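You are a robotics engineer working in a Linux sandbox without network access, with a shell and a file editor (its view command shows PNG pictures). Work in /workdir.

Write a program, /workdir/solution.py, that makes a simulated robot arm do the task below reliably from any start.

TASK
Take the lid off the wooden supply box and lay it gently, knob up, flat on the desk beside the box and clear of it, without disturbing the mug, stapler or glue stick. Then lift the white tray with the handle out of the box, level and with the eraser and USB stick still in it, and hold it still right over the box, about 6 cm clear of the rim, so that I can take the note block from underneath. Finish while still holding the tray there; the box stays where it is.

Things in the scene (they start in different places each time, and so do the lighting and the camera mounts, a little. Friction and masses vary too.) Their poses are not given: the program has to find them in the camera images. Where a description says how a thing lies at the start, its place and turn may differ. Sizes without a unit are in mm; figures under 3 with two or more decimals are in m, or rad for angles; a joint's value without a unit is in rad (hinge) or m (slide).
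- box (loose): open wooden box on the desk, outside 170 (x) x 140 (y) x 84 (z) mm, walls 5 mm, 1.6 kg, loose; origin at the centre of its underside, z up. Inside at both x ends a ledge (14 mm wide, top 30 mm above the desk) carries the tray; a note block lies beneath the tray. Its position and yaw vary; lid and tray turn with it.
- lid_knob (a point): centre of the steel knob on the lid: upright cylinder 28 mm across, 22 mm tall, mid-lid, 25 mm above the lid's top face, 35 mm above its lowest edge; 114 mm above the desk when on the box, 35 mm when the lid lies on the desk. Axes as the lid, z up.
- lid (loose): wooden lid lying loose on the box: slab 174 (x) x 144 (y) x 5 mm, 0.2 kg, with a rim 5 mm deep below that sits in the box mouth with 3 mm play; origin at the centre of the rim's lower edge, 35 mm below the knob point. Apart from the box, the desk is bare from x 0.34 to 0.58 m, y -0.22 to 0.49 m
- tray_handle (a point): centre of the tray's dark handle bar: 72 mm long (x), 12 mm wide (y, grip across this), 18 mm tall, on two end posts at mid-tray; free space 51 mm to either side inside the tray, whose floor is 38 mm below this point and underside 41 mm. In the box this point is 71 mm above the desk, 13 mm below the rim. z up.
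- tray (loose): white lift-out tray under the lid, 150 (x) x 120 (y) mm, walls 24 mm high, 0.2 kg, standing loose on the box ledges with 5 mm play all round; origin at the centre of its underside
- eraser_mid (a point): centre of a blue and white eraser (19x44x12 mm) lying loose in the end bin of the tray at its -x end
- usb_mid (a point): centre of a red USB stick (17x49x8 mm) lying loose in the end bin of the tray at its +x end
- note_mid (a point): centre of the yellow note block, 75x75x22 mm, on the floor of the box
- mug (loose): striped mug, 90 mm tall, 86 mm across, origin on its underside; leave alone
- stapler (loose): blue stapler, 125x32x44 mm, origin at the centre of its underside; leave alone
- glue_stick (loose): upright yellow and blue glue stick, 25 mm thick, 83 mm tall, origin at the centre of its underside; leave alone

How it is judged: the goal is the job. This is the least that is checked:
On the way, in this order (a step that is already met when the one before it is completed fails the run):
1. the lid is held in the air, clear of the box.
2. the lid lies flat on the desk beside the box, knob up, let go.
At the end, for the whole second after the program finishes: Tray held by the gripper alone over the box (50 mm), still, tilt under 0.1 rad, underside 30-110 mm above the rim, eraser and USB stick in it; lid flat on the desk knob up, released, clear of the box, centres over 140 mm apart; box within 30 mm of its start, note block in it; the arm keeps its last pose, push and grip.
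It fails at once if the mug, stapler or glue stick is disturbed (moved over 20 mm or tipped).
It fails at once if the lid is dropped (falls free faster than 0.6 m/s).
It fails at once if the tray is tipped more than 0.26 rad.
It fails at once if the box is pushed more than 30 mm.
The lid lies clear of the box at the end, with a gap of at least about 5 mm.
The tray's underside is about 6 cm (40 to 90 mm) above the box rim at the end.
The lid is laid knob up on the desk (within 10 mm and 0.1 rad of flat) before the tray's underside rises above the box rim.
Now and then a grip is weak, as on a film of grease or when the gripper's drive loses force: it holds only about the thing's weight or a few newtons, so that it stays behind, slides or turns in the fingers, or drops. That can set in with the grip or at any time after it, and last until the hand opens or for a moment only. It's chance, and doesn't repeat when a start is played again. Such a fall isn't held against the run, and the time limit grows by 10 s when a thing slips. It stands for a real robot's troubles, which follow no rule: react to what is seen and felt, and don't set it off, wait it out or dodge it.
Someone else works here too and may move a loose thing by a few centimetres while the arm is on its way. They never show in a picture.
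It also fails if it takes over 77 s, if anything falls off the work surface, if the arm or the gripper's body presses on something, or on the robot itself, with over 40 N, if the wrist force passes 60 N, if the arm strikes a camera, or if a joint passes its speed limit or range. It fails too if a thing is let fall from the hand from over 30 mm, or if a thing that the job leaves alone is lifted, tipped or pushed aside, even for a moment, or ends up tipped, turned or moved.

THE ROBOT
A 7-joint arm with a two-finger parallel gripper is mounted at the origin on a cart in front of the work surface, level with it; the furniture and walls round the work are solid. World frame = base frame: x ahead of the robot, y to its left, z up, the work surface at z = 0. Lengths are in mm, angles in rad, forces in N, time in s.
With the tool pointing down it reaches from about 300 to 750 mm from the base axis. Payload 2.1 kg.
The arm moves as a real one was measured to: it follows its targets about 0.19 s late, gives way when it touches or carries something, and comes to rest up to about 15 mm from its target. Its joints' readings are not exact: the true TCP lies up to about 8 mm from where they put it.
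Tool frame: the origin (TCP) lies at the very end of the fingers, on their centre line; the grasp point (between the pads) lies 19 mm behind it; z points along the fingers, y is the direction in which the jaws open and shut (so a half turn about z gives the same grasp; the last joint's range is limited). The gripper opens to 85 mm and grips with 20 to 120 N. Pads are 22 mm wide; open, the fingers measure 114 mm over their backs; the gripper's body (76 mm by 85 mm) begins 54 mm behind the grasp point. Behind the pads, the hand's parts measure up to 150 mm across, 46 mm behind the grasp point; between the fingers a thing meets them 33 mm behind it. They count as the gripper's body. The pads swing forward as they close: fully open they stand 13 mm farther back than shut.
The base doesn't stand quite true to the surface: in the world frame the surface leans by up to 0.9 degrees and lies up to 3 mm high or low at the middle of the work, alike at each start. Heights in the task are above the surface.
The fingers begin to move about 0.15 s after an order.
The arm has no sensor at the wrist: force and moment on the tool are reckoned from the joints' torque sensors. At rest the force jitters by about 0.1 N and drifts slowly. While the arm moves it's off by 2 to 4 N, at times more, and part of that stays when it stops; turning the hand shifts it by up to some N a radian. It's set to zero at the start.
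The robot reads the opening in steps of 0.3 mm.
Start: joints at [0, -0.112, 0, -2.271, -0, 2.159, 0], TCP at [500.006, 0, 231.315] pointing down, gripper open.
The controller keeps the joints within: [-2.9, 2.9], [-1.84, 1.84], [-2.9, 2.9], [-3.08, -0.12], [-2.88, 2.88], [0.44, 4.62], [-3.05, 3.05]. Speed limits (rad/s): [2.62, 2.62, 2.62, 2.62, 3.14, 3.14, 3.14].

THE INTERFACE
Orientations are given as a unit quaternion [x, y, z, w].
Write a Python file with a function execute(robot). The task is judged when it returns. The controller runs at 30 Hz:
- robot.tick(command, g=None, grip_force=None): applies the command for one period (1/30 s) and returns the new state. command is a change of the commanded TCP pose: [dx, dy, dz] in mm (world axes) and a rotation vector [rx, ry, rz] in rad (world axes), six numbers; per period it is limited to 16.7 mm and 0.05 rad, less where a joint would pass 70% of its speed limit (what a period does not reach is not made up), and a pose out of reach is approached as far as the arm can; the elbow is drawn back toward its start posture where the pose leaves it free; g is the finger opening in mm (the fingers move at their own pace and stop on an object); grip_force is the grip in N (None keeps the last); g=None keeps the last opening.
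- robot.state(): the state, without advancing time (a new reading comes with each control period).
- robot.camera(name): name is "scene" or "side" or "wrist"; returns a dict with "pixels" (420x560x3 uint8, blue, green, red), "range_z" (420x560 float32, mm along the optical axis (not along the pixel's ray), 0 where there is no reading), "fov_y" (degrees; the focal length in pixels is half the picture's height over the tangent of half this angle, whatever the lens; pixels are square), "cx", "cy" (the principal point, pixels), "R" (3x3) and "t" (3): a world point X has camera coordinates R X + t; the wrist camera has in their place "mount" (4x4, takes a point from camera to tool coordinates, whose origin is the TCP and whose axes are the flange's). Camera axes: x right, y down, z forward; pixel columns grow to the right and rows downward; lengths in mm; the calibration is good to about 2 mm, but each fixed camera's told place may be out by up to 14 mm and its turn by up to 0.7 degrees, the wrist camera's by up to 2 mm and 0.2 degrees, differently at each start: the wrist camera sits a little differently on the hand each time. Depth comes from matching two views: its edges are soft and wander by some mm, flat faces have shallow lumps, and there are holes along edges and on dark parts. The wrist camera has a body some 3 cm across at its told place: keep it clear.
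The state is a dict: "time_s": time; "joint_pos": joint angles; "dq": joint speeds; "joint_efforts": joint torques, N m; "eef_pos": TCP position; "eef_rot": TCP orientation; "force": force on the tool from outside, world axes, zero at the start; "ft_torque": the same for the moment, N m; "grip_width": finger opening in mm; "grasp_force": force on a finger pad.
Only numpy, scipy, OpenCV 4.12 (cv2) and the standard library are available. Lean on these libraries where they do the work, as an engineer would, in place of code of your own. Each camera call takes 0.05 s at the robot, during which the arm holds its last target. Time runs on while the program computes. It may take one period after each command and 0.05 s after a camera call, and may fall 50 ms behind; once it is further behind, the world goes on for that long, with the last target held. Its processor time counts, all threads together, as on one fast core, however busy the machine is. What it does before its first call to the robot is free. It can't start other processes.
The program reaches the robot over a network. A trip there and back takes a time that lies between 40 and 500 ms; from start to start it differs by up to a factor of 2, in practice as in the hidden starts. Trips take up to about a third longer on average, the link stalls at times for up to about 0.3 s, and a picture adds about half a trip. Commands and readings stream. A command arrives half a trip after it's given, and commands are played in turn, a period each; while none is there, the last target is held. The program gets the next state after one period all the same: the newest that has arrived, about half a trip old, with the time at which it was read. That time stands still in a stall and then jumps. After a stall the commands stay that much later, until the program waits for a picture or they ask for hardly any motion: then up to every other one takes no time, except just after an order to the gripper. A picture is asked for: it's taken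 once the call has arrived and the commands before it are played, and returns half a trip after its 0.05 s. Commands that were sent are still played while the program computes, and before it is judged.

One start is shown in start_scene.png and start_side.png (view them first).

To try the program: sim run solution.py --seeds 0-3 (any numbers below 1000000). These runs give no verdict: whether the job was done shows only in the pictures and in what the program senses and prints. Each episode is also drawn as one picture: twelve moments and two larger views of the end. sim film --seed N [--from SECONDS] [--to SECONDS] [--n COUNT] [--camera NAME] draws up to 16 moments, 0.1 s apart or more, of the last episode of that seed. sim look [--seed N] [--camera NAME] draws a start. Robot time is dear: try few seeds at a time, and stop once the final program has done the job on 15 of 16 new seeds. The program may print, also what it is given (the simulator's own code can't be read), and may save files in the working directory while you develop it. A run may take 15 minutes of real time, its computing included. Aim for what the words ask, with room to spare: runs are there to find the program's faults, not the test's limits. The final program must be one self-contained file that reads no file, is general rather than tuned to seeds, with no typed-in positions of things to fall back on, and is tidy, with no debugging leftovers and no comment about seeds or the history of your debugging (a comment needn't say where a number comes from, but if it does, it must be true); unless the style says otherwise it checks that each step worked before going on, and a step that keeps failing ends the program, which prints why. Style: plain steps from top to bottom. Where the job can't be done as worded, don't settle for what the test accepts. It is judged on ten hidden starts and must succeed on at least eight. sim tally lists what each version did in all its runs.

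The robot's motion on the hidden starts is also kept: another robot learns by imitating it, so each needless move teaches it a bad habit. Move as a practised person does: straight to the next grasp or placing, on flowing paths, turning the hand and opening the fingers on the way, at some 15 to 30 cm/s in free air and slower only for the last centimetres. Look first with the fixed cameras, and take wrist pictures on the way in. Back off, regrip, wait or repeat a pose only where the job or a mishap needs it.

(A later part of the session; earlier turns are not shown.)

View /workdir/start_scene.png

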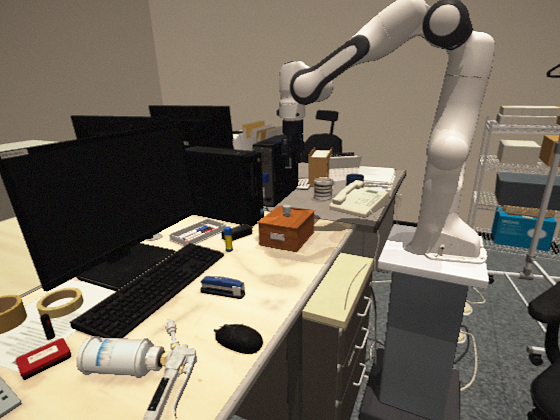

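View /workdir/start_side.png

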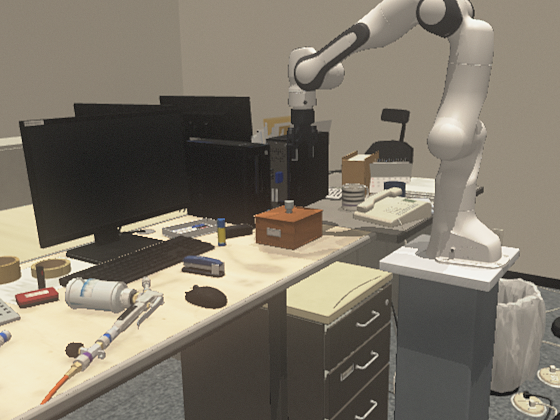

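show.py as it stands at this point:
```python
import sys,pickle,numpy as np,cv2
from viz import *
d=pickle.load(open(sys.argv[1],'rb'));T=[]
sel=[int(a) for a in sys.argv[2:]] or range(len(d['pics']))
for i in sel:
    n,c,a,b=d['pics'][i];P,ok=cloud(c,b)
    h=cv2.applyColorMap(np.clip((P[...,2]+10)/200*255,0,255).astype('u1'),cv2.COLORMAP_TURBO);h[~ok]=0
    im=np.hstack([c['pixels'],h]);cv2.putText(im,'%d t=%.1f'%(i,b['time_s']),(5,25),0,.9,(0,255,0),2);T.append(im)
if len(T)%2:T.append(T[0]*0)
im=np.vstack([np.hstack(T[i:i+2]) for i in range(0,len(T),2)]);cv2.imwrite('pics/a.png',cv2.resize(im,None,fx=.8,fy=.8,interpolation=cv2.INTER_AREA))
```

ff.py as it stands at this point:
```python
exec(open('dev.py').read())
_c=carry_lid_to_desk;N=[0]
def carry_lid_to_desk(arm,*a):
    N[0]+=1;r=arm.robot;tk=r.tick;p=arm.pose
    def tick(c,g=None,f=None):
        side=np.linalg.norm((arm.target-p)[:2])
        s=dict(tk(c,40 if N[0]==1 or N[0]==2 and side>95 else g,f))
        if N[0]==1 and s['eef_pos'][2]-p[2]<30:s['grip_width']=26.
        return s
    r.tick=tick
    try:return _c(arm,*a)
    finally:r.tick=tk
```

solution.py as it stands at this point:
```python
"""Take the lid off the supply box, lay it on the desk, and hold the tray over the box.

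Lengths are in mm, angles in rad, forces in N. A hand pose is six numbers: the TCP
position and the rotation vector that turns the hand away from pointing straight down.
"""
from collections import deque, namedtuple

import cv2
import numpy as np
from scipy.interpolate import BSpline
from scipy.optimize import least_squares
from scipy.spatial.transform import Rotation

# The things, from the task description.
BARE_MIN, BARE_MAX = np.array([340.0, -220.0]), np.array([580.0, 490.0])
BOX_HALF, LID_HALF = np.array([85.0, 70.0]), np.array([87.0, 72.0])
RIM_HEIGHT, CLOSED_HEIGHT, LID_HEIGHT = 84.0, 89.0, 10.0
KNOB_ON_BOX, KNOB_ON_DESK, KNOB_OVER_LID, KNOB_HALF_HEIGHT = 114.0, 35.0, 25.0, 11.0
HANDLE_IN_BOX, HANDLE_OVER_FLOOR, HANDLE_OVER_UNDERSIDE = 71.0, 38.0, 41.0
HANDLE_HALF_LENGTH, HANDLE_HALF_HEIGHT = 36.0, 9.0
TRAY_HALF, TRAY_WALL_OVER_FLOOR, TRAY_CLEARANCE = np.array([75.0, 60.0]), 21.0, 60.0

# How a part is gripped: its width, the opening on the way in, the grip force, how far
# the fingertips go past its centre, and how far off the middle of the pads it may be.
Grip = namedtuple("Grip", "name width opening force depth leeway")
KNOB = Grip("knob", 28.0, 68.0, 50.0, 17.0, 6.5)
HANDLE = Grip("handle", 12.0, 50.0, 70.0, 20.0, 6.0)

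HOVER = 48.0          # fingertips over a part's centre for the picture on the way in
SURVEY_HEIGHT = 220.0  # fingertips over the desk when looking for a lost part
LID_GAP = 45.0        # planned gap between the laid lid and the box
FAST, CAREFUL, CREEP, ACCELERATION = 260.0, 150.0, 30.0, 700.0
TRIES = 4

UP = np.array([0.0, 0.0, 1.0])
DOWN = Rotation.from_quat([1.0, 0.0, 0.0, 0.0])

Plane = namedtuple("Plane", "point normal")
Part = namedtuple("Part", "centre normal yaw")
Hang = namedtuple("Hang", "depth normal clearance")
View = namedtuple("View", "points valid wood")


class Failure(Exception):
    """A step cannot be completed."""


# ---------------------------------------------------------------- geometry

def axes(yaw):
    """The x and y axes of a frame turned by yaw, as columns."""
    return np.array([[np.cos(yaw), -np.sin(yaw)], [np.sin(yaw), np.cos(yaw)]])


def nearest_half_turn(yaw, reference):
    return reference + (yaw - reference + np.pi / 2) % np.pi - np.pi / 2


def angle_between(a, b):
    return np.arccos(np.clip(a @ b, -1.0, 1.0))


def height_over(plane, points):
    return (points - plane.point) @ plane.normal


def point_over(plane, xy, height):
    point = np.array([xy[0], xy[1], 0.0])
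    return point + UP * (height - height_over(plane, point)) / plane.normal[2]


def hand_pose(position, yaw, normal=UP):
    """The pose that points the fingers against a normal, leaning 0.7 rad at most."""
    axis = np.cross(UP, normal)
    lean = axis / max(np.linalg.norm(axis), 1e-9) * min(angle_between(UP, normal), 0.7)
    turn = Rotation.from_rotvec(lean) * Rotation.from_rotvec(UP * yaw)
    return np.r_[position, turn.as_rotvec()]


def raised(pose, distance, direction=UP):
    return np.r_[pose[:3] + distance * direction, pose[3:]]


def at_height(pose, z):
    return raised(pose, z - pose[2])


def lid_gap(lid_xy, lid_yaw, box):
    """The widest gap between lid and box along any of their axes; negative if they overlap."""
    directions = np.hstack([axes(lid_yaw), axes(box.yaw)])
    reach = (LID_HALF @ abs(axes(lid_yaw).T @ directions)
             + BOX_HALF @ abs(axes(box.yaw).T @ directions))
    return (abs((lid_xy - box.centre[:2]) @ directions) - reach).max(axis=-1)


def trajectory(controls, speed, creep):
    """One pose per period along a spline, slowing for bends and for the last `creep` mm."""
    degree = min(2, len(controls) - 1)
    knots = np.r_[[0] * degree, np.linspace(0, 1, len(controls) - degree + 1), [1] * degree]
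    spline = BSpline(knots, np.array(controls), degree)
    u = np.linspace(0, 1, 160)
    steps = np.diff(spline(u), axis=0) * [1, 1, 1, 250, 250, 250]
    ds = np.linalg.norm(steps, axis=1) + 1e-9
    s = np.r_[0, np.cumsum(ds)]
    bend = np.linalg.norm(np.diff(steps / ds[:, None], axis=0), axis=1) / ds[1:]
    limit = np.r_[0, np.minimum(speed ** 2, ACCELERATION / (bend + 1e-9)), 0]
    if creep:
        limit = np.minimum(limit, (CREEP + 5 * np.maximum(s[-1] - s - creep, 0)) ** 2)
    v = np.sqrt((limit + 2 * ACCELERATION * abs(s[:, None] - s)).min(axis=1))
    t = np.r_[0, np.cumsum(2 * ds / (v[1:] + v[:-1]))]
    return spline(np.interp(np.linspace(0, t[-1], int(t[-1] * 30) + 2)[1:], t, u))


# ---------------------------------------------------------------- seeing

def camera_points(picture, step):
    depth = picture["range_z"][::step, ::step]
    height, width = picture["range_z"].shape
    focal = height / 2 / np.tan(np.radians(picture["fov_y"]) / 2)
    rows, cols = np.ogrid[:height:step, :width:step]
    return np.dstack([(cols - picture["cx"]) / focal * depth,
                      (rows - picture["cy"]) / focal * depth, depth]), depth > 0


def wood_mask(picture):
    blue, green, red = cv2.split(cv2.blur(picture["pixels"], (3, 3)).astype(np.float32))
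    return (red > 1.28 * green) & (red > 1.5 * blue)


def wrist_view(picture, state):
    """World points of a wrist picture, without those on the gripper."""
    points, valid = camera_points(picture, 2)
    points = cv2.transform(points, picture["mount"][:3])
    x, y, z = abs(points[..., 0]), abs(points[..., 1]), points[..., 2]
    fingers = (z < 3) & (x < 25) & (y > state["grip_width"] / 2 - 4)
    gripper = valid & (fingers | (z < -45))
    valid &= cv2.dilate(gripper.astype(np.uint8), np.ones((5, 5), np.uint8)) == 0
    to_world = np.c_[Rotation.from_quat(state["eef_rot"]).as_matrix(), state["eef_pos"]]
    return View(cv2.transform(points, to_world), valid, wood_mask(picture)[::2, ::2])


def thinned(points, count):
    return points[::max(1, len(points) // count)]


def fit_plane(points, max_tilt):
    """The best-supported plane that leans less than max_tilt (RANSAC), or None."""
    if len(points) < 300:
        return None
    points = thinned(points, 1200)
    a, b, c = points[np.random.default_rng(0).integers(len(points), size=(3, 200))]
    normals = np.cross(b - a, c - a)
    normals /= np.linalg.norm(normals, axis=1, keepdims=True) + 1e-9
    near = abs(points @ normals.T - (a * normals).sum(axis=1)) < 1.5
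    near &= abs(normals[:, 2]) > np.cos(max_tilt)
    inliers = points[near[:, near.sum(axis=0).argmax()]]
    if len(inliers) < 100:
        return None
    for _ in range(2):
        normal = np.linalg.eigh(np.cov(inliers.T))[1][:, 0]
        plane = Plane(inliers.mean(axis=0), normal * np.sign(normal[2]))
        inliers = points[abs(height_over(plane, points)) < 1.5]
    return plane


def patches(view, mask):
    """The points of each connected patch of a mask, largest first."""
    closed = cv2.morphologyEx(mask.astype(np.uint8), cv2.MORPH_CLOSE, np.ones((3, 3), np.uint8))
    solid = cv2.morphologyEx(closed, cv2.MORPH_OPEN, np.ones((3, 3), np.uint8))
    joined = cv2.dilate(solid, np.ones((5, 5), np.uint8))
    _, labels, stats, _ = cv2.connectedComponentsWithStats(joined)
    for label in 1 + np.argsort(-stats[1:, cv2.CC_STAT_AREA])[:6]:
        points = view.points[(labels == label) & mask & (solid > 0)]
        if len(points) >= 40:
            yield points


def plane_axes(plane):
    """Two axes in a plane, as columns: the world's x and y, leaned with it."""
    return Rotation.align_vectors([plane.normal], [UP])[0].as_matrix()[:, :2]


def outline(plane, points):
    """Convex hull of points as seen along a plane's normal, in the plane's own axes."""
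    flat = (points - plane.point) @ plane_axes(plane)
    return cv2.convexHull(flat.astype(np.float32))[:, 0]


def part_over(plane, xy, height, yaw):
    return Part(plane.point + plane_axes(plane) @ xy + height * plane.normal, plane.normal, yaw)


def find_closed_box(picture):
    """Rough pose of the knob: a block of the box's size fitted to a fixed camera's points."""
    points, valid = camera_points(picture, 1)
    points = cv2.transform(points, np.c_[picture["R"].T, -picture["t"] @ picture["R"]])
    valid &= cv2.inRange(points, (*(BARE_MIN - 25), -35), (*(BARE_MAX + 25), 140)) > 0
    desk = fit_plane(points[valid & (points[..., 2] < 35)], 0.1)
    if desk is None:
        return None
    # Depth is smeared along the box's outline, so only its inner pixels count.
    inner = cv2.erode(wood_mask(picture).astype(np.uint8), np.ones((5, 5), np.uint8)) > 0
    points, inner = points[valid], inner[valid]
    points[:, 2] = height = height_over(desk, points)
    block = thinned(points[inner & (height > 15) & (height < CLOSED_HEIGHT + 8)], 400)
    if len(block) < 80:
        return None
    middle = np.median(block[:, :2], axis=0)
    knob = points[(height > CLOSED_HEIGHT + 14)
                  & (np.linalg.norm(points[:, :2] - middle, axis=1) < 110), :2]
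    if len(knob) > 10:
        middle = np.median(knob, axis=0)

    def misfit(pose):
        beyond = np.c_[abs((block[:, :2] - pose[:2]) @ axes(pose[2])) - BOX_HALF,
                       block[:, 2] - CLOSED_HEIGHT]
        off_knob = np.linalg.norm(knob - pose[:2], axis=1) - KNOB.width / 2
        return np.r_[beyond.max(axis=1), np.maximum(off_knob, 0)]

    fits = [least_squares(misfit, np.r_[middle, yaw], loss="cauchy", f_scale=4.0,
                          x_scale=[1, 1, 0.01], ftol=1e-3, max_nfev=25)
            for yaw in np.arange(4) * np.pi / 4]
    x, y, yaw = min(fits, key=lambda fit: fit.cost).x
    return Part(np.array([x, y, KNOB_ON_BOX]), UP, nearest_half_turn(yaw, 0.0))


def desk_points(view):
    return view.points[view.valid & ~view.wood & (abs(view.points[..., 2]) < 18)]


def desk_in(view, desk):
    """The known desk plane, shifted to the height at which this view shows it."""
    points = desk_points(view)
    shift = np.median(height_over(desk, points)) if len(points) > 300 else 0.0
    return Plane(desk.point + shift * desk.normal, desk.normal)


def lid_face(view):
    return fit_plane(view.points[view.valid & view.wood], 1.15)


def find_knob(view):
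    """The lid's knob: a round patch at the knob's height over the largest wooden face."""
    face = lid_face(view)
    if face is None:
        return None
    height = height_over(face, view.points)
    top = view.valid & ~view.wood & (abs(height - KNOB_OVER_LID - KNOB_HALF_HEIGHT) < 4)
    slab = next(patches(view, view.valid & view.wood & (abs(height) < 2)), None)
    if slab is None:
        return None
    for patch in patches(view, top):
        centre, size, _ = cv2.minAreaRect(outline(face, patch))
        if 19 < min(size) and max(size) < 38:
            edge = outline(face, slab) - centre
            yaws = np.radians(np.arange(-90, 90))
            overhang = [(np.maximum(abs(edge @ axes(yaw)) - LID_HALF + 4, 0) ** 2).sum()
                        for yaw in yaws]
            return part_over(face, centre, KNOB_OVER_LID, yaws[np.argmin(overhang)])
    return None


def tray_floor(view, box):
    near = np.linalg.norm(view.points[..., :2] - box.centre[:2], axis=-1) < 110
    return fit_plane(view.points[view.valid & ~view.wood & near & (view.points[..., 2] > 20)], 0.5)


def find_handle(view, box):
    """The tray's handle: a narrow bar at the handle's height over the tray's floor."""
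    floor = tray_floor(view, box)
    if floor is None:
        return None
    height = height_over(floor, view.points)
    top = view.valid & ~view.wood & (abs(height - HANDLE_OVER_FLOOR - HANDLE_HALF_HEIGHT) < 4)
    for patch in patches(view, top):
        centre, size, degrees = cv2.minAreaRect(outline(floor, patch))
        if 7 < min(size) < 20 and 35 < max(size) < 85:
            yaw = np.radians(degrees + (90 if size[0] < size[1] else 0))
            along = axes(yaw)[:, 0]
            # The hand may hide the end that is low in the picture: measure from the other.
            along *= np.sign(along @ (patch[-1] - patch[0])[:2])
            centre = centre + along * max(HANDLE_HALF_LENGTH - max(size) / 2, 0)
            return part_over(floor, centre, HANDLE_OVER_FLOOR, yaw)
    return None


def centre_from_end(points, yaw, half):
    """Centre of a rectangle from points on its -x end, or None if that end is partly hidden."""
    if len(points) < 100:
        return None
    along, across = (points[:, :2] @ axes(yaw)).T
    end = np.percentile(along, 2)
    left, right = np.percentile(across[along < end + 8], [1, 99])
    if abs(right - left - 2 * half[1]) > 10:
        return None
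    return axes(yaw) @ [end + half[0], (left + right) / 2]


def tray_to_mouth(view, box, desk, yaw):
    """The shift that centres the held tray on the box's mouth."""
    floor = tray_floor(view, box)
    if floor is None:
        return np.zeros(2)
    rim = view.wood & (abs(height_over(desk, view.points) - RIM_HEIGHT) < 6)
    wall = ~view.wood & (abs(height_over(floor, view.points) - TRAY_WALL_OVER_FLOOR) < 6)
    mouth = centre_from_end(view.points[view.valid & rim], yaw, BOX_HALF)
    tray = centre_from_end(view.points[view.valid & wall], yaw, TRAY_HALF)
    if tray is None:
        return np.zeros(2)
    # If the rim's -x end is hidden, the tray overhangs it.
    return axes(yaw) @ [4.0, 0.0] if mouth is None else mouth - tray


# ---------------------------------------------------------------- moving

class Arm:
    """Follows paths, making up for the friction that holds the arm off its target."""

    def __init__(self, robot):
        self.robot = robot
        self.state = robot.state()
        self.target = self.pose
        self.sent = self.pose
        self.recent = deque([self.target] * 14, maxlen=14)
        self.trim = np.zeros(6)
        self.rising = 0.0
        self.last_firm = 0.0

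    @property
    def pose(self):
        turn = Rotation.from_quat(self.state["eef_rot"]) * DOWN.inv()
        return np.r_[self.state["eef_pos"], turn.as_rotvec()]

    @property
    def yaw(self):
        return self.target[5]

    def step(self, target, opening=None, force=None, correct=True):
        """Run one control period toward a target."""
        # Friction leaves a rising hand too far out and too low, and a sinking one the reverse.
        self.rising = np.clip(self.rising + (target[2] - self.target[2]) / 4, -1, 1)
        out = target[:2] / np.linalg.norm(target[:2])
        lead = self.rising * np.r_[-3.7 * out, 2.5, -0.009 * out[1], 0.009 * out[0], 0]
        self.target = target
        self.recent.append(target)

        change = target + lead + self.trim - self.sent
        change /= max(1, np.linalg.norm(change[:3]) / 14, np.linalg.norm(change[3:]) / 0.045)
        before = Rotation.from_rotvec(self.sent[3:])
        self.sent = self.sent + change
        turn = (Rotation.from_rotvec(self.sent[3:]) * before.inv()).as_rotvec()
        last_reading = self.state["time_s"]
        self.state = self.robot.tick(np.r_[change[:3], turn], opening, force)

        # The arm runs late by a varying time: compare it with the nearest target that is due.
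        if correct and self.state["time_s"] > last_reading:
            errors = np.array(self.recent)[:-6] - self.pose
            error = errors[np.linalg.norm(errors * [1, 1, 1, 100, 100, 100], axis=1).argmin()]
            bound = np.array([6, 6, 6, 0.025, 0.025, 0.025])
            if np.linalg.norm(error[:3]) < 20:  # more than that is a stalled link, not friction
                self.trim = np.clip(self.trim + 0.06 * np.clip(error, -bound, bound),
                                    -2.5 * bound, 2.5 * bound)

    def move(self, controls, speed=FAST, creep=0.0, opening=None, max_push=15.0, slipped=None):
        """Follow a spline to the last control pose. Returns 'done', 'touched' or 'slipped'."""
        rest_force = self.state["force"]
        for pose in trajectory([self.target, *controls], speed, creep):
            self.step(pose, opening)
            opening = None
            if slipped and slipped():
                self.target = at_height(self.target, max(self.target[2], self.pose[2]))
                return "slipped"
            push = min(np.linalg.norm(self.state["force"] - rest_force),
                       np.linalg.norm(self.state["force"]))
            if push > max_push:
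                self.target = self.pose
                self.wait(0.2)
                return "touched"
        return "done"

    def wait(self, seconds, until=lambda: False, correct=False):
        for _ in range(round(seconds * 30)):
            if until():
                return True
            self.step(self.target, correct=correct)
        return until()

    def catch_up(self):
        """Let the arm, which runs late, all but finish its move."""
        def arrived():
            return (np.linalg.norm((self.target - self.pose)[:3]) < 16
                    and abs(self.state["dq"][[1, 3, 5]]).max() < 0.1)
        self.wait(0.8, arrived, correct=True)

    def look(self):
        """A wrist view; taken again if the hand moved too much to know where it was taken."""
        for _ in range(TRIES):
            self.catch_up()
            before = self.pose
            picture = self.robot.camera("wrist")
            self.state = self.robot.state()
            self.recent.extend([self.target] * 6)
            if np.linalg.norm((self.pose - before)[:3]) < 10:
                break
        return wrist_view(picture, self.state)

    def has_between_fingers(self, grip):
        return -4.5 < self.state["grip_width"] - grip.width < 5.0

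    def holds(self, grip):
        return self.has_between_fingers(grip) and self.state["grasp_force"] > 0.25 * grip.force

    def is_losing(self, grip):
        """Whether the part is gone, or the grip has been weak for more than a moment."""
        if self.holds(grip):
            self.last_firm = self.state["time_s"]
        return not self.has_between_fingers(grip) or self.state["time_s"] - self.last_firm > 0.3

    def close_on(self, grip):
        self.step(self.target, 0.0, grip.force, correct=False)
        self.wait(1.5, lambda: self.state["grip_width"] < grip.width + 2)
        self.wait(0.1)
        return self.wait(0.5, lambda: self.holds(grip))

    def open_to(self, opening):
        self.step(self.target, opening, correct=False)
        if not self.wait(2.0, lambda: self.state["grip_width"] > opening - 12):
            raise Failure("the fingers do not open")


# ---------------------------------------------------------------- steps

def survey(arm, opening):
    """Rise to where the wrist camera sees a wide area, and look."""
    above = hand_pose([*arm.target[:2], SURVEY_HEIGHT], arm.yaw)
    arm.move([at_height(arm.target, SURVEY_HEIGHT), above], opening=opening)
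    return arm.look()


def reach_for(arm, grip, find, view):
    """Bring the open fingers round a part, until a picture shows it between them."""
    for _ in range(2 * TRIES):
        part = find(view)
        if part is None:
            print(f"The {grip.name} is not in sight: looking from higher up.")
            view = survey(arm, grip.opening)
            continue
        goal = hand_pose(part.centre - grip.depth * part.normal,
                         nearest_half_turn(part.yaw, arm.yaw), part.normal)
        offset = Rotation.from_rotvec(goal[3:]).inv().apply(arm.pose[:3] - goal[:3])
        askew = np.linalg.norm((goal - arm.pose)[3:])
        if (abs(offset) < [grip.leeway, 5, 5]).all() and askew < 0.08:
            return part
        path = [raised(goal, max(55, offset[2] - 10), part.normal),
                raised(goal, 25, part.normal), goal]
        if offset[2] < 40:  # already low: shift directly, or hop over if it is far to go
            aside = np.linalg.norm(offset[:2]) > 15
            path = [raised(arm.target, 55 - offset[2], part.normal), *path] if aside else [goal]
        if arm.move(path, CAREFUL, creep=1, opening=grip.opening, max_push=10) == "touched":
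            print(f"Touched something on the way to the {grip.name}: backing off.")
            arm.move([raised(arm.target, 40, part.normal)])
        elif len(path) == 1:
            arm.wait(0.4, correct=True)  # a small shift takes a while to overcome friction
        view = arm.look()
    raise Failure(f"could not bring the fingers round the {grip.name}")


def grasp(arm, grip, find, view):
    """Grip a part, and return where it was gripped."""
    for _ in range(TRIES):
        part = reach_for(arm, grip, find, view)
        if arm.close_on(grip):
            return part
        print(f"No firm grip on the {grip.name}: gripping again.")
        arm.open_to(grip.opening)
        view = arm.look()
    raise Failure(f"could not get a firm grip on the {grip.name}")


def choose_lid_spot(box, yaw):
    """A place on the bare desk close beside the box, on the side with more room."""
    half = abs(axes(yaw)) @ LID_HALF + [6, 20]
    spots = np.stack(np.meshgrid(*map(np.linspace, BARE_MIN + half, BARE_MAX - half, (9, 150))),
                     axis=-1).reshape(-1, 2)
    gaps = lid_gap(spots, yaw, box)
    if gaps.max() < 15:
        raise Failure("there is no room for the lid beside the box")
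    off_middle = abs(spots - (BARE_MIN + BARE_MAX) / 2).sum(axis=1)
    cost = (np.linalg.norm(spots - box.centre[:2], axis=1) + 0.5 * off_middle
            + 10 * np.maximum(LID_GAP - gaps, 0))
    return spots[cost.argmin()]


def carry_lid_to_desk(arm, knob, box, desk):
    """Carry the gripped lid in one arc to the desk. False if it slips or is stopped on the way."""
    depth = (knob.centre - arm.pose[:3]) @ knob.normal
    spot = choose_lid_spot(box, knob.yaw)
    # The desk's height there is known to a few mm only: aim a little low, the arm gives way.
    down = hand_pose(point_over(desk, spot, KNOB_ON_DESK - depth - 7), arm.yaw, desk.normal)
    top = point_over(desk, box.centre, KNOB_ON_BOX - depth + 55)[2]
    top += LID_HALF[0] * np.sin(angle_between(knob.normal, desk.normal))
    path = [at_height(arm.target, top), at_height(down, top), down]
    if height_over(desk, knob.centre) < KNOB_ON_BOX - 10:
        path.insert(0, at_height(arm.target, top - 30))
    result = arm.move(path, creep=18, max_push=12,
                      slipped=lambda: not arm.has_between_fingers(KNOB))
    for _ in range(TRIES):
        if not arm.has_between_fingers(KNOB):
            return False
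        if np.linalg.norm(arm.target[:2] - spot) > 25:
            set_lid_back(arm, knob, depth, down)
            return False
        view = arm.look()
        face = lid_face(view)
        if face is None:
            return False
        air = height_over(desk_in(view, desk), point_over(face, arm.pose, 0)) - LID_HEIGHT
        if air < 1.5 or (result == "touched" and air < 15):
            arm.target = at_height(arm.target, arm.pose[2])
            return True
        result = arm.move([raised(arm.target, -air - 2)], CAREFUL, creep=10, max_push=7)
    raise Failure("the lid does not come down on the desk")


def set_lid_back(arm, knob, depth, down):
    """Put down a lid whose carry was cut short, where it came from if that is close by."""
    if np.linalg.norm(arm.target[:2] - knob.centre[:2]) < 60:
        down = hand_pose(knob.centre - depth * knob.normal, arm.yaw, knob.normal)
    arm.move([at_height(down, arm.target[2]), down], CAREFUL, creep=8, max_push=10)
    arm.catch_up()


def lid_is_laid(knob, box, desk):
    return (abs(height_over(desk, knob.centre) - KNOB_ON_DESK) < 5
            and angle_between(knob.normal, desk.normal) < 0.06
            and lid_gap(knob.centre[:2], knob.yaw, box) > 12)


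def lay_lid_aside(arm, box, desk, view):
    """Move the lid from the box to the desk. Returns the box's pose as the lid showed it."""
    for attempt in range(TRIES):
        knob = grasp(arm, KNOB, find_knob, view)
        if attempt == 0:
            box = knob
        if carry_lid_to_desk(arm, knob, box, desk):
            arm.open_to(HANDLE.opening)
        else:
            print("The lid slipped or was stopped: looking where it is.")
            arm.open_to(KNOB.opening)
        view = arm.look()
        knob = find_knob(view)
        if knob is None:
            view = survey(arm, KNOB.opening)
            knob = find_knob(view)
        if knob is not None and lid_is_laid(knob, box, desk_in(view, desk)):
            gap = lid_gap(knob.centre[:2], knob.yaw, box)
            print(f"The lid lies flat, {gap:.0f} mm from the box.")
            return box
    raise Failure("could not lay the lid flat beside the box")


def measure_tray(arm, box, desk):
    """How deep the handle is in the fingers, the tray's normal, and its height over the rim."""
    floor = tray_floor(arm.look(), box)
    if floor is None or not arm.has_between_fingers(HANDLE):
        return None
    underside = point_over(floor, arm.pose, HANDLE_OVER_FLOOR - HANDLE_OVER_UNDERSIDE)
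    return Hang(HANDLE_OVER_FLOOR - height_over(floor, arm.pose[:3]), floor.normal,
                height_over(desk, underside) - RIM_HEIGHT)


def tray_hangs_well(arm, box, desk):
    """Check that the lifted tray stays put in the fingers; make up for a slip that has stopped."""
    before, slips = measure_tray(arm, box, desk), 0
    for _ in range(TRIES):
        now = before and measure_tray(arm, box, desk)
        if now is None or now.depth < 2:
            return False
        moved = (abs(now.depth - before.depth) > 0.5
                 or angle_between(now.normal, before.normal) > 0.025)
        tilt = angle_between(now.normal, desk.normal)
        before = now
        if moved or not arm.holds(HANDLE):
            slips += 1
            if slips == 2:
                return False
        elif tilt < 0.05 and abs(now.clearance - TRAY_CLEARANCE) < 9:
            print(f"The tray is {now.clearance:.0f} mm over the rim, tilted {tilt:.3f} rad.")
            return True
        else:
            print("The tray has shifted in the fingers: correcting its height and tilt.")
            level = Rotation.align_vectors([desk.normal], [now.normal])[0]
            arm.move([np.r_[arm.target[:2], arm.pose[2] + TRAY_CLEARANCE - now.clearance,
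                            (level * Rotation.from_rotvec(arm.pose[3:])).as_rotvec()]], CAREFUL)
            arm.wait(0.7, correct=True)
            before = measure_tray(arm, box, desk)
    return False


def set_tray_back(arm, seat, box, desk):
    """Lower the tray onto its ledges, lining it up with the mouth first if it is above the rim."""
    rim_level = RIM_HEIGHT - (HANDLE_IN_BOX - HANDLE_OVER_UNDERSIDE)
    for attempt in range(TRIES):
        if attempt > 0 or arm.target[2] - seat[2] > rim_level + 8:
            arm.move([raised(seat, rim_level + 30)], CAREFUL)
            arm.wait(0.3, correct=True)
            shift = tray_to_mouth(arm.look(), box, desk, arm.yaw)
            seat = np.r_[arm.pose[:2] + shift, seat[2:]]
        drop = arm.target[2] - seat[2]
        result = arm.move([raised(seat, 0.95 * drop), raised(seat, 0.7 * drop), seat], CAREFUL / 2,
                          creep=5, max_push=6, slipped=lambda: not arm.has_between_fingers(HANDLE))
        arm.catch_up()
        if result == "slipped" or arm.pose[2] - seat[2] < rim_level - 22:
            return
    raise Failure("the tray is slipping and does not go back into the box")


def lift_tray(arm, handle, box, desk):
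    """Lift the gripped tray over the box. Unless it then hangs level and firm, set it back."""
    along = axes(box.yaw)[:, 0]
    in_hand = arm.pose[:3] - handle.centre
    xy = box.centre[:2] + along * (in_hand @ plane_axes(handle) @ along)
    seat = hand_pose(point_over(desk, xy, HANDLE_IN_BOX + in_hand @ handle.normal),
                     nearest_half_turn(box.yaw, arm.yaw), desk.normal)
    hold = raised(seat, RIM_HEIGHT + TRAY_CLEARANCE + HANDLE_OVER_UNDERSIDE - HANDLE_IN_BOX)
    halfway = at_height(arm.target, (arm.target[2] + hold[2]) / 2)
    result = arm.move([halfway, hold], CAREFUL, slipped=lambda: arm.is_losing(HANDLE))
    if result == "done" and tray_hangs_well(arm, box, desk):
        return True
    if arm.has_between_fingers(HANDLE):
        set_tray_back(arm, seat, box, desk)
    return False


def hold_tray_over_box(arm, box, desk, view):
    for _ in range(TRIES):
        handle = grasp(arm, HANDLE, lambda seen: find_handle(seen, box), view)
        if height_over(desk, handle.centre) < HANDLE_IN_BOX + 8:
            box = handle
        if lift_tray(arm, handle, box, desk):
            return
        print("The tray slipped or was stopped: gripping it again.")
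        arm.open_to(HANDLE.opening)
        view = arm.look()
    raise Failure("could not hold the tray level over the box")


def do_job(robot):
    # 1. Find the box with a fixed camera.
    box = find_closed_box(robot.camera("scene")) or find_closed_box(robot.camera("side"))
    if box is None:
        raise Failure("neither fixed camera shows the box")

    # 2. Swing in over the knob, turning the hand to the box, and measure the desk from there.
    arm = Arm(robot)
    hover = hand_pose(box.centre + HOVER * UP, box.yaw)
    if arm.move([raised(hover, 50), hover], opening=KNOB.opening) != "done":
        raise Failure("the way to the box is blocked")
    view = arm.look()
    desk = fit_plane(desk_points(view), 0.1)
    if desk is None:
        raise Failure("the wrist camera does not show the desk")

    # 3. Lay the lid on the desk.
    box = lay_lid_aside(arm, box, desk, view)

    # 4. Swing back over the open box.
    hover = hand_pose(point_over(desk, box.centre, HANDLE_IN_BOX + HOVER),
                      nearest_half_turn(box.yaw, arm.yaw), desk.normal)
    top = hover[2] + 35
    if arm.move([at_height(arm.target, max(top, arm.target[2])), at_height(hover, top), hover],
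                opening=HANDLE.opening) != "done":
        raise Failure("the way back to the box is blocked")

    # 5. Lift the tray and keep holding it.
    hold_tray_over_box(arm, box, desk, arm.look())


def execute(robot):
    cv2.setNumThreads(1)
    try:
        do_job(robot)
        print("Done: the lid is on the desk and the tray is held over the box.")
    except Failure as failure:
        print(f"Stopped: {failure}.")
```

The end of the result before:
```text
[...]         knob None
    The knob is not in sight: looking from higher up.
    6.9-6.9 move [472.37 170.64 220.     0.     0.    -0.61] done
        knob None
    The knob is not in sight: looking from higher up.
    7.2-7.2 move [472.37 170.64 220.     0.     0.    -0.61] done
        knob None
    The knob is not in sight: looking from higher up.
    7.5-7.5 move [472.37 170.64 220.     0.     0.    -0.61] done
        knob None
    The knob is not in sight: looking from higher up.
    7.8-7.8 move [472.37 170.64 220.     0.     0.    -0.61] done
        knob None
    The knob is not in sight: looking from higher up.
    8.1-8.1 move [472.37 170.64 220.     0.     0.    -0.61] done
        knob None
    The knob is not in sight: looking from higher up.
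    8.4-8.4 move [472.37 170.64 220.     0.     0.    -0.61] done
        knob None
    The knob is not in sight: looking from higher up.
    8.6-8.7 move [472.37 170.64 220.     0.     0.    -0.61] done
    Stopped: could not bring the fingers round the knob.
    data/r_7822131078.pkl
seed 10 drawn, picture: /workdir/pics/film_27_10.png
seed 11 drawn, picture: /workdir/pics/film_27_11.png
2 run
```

```bash
cd /workdir; python3 show.py data/r_7821283512.pkl 2 3
```

View /workdir/pics/a.png

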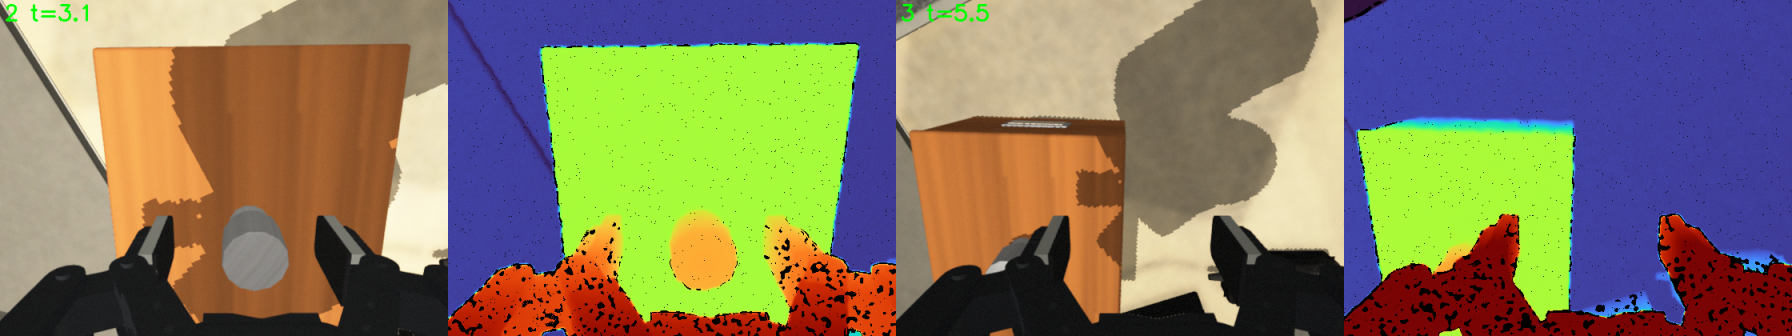

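```bash
cd /workdir; python3 - <<'E'
s=open('solution.py').read()
def rep(a,b):
    global s
    assert s.count(a)==1,a
    s=s.replace(a,b)
a=s.index("def survey");b=s.index("def reach_for")
s=s[:a]+'''def survey(arm, xy, opening):
    """Look down on xy from a little beyond it, where the fingers do not hide it."""
    above = hand_pose([*(xy + axes(arm.yaw) @ [30.0, 0.0]), SURVEY_HEIGHT], arm.yaw)
    arm.move([at_height(arm.target, SURVEY_HEIGHT), above], opening=opening)
    return arm.look()


'''+s[b:]
rep("SURVEY_HEIGHT = 220.0 ","SURVEY_HEIGHT = 190.0 ")
rep("HOVER = 48.0 ","HOVER = 48.0  ");rep("LID_GAP = 45.0 ","LID_GAP = 45.0  ")
rep('''def reach_for(arm, grip, find, view):
    """Bring the open fingers round a part, until a picture shows it between them."""''','''def reach_for(arm, grip, find, guess, view):
    """Bring the open fingers round a part, until a picture shows it between them.

    find(view) gives the part, or None; guess(view) then says where to look for it.
    """''')
rep("looking from higher up.","looking for it.")
rep("survey(arm, grip.opening)","survey(arm, guess(view), grip.opening)")
rep("def grasp(arm, grip, find, view)","def grasp(arm, grip, find, guess, view)")
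rep("= reach_for(arm, grip, find, view)","= reach_for(arm, grip, find, guess, view)")
rep('''as the lid showed it."""
''','''as the lid showed it."""
    def guess(seen):
        face = lid_face(seen)
        return (box.centre if face is None else face.point)[:2]

''')
rep("find_knob, view)","find_knob, guess, view)")
rep("survey(arm, KNOB.opening)","survey(arm, guess(view), KNOB.opening)")
rep("lambda seen: find_handle(seen, box), view)","lambda seen: find_handle(seen, box),\n                       lambda seen: box.centre[:2], view)")
open('solution.py','w').write(s)
E
sim run ff.py --seeds 10-11 | grep -v "look err\|hang"
```

```text
seed 10: ran (29.26 s)
  peaks (forces smoothed over 0.04 s; joint_speed as a share of its limit): {'wrist_N': 7.23, 'joint_speed': 0.27}
  printed:
    0.2-1.1 move [484.36  -3.44 162.     0.     0.    -0.45] done
        knob [490.3  -11.28 116.4 ] [0.   0.01 1.  ] -0.44
    1.9-2.6 move [490.23 -11.37  99.4   -0.01   0.    -0.44] done
        knob [491.38 -10.41 116.31] [0. 0. 1.] -0.44
    3.8 closed True [489.73  -9.69  98.7   -0.01   0.    -0.44] F [0.3  0.53 0.13] w 26.3 gf 49
    3.8-4.5 move [464.72 208.49  11.39  -0.01   0.    -0.44] slipped
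    The lid slipped or was stopped: looking where it is.
        knob None
    5.5-6.4 move [486.74  -8.03 190.     0.     0.    -0.44] done
        knob [489.83 -15.44 116.27] [0.01 0.01 1.  ] -0.45
        knob [489.83 -15.44 116.27] [0.01 0.01 1.  ] -0.45
    7.1-8.1 move [489.73 -15.53  99.27  -0.01   0.    -0.45] done
        knob [490.74 -13.63 116.4 ] [0. 0. 1.] -0.44
    9.2 closed True [494.66 -11.5  101.17  -0.01   0.    -0.45] F [-0.41  0.9   2.98] w 26.3 gf 49
    9.2-10.2 move [464.72 208.49  13.8   -0.01   0.    -0.45] slipped
    The lid slipped or was stopped: looking where it is.
        knob [493.78 148.16  41.31] [0.01 0.03 1.  ] -0.35
        knob [493.78 148.16  41.31] [0.01 0.03 1.  ] -0.35
    10.9-12.2 move [493.68 147.72  24.31  -0.03   0.    -0.35] done
        knob [493.65 151.18  39.7 ] [-0. -0.  1.] -0.35
    12.7-13.0 move [493.68 151.19  22.7    0.    -0.    -0.35] done
        knob [492.22 151.09  38.44] [ 0. -0.  1.] -0.35
    14.4 closed True [499.14 151.56  24.76  -0.01  -0.01  -0.34] F [-1.11  2.33  2.95] w 26.3 gf 49
    14.4-17.1 move [463.81 206.75  15.36  -0.01   0.    -0.35] done
        knob [459.81 207.49  40.1 ] [ 0. -0.  1.] -0.38
    The lid lies flat, 44 mm from the box.
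    18.0-19.6 move [491.38 -10.41 121.05  -0.01   0.    -0.44] done
        handle [489.79  -9.82  73.38] [0. 0. 1.] 2.71
    20.2-21.0 move [489.71  -9.84  53.38  -0.     0.    -0.43] done
        handle [489.05  -9.4   73.36] [ 0. -0.  1.] 2.72
    22.2 closed True [489.09  -9.32  51.05  -0.     0.01  -0.44] F [-0.56 -0.07 -0.44] w 11.2 gf 68
    22.2-22.7 move [489.12  -9.43 164.74  -0.01   0.    -0.42] slipped
    22.7-22.9 move [489.12  -9.43  50.74  -0.01   0.    -0.42] slipped
    The tray slipped or was stopped: gripping it again.
        handle [490.01 -11.37  73.27] [0.01 0.   1.  ] 2.70
    23.9-24.7 move [489.9  -11.43  53.27  -0.     0.    -0.44] done
        handle [489.33  -9.76  73.35] [ 0.01 -0.    1.  ] 2.70
    25.8 closed True [488.72  -9.38  52.43  -0.01   0.01  -0.44] F [-0.26  0.51 -1.38] w 10.9 gf 69
    25.8-26.8 move [488.77  -9.49 166.12  -0.01   0.    -0.44] done
    The tray is 61 mm over the rim, tilted 0.007 rad.
    Done: the lid is on the desk and the tray is held over the box.
    data/r_8101011816.pkl
seed 11: ran (24.77 s, 0.06 s of it while the program computed)
  peaks (forces smoothed over 0.04 s; joint_speed as a share of its limit): {'wrist_N': 7.68, 'joint_speed': 0.34}
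  printed:
    0.2-1.3 move [475.12  69.93 162.     0.     0.    -0.58] done
        knob [481.44  60.77 117.55] [-0.  0.  1.] -0.61
    1.9-2.7 move [481.45  60.76 100.55  -0.    -0.    -0.61] done
        knob [480.73  62.41 117.37] [ 0. -0.  1.] -0.59
    3.9 closed True [480.58  61.38 100.75   0.     0.    -0.61] F [-0.24  0.35  0.38] w 26.3 gf 49
    3.9-4.6 move [461.61 300.81  14.43   0.    -0.    -0.61] slipped
    The lid slipped or was stopped: looking where it is.
        knob None
    5.4-6.2 move [474.61  74.95 190.     0.     0.    -0.61] done
        knob [481.67  64.26 117.62] [-0.  0.  1.] -0.59
        knob [481.67  64.26 117.62] [-0.  0.  1.] -0.59
    6.9-7.9 move [481.68  64.24 100.62  -0.    -0.    -0.59] done
        knob [482.44  65.18 117.53] [ 0. -0.  1.] -0.59
    9.1 closed True [480.53  63.78 100.97  -0.    -0.    -0.59] F [-1.79 -0.65  1.96] w 26.3 gf 49
    9.1-10.1 move [461.61 300.81  14.48   0.    -0.    -0.59] slipped
    The lid slipped or was stopped: looking where it is.
        knob [501.79 226.78  42.69] [0.01 0.02 1.  ] -0.49
        knob [501.79 226.78  42.69] [0.01 0.02 1.  ] -0.49
    10.8-12.2 move [501.65 226.42  25.7   -0.02   0.    -0.49] done
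        knob [500.33 228.2   40.95] [-0.01 -0.01  1.  ] -0.49
    13.5 closed True [505.96 228.07  27.63  -0.02  -0.    -0.48] F [-0.47  0.73 -0.96] w 26.3 gf 49
    13.5-16.2 move [460.85 294.4   17.69   0.    -0.    -0.49] done
        knob [455.5  297.58  41.5 ] [-0.   -0.01  1.  ] -0.51
    The lid lies flat, 44 mm from the box.
    17.2-18.9 move [480.73  62.41 122.08   0.    -0.    -0.59] done
        handle [481.76  62.88  74.63] [-0. -0.  1.] 2.55
    19.5-20.3 move [481.81  62.94  54.63   0.    -0.    -0.59] done
        handle [481.46  63.15  75.23] [-0. -0.  1.] 2.55
    21.5 closed True [481.36  63.26  53.25   0.    -0.    -0.6 ] F [-1.87  0.59  1.7 ] w 10.9 gf 69
    21.5-22.5 move [481.39  63.2  166.1    0.    -0.    -0.59] done
    The tray is 56 mm over the rim, tilted 0.009 rad.
    Done: the lid is on the desk and the tray is held over the box.
    data/r_8092939354.pkl
seed 10 drawn, picture: /workdir/pics/film_29_10.png
seed 11 drawn, picture: /workdir/pics/film_29_11.png
2 run
```

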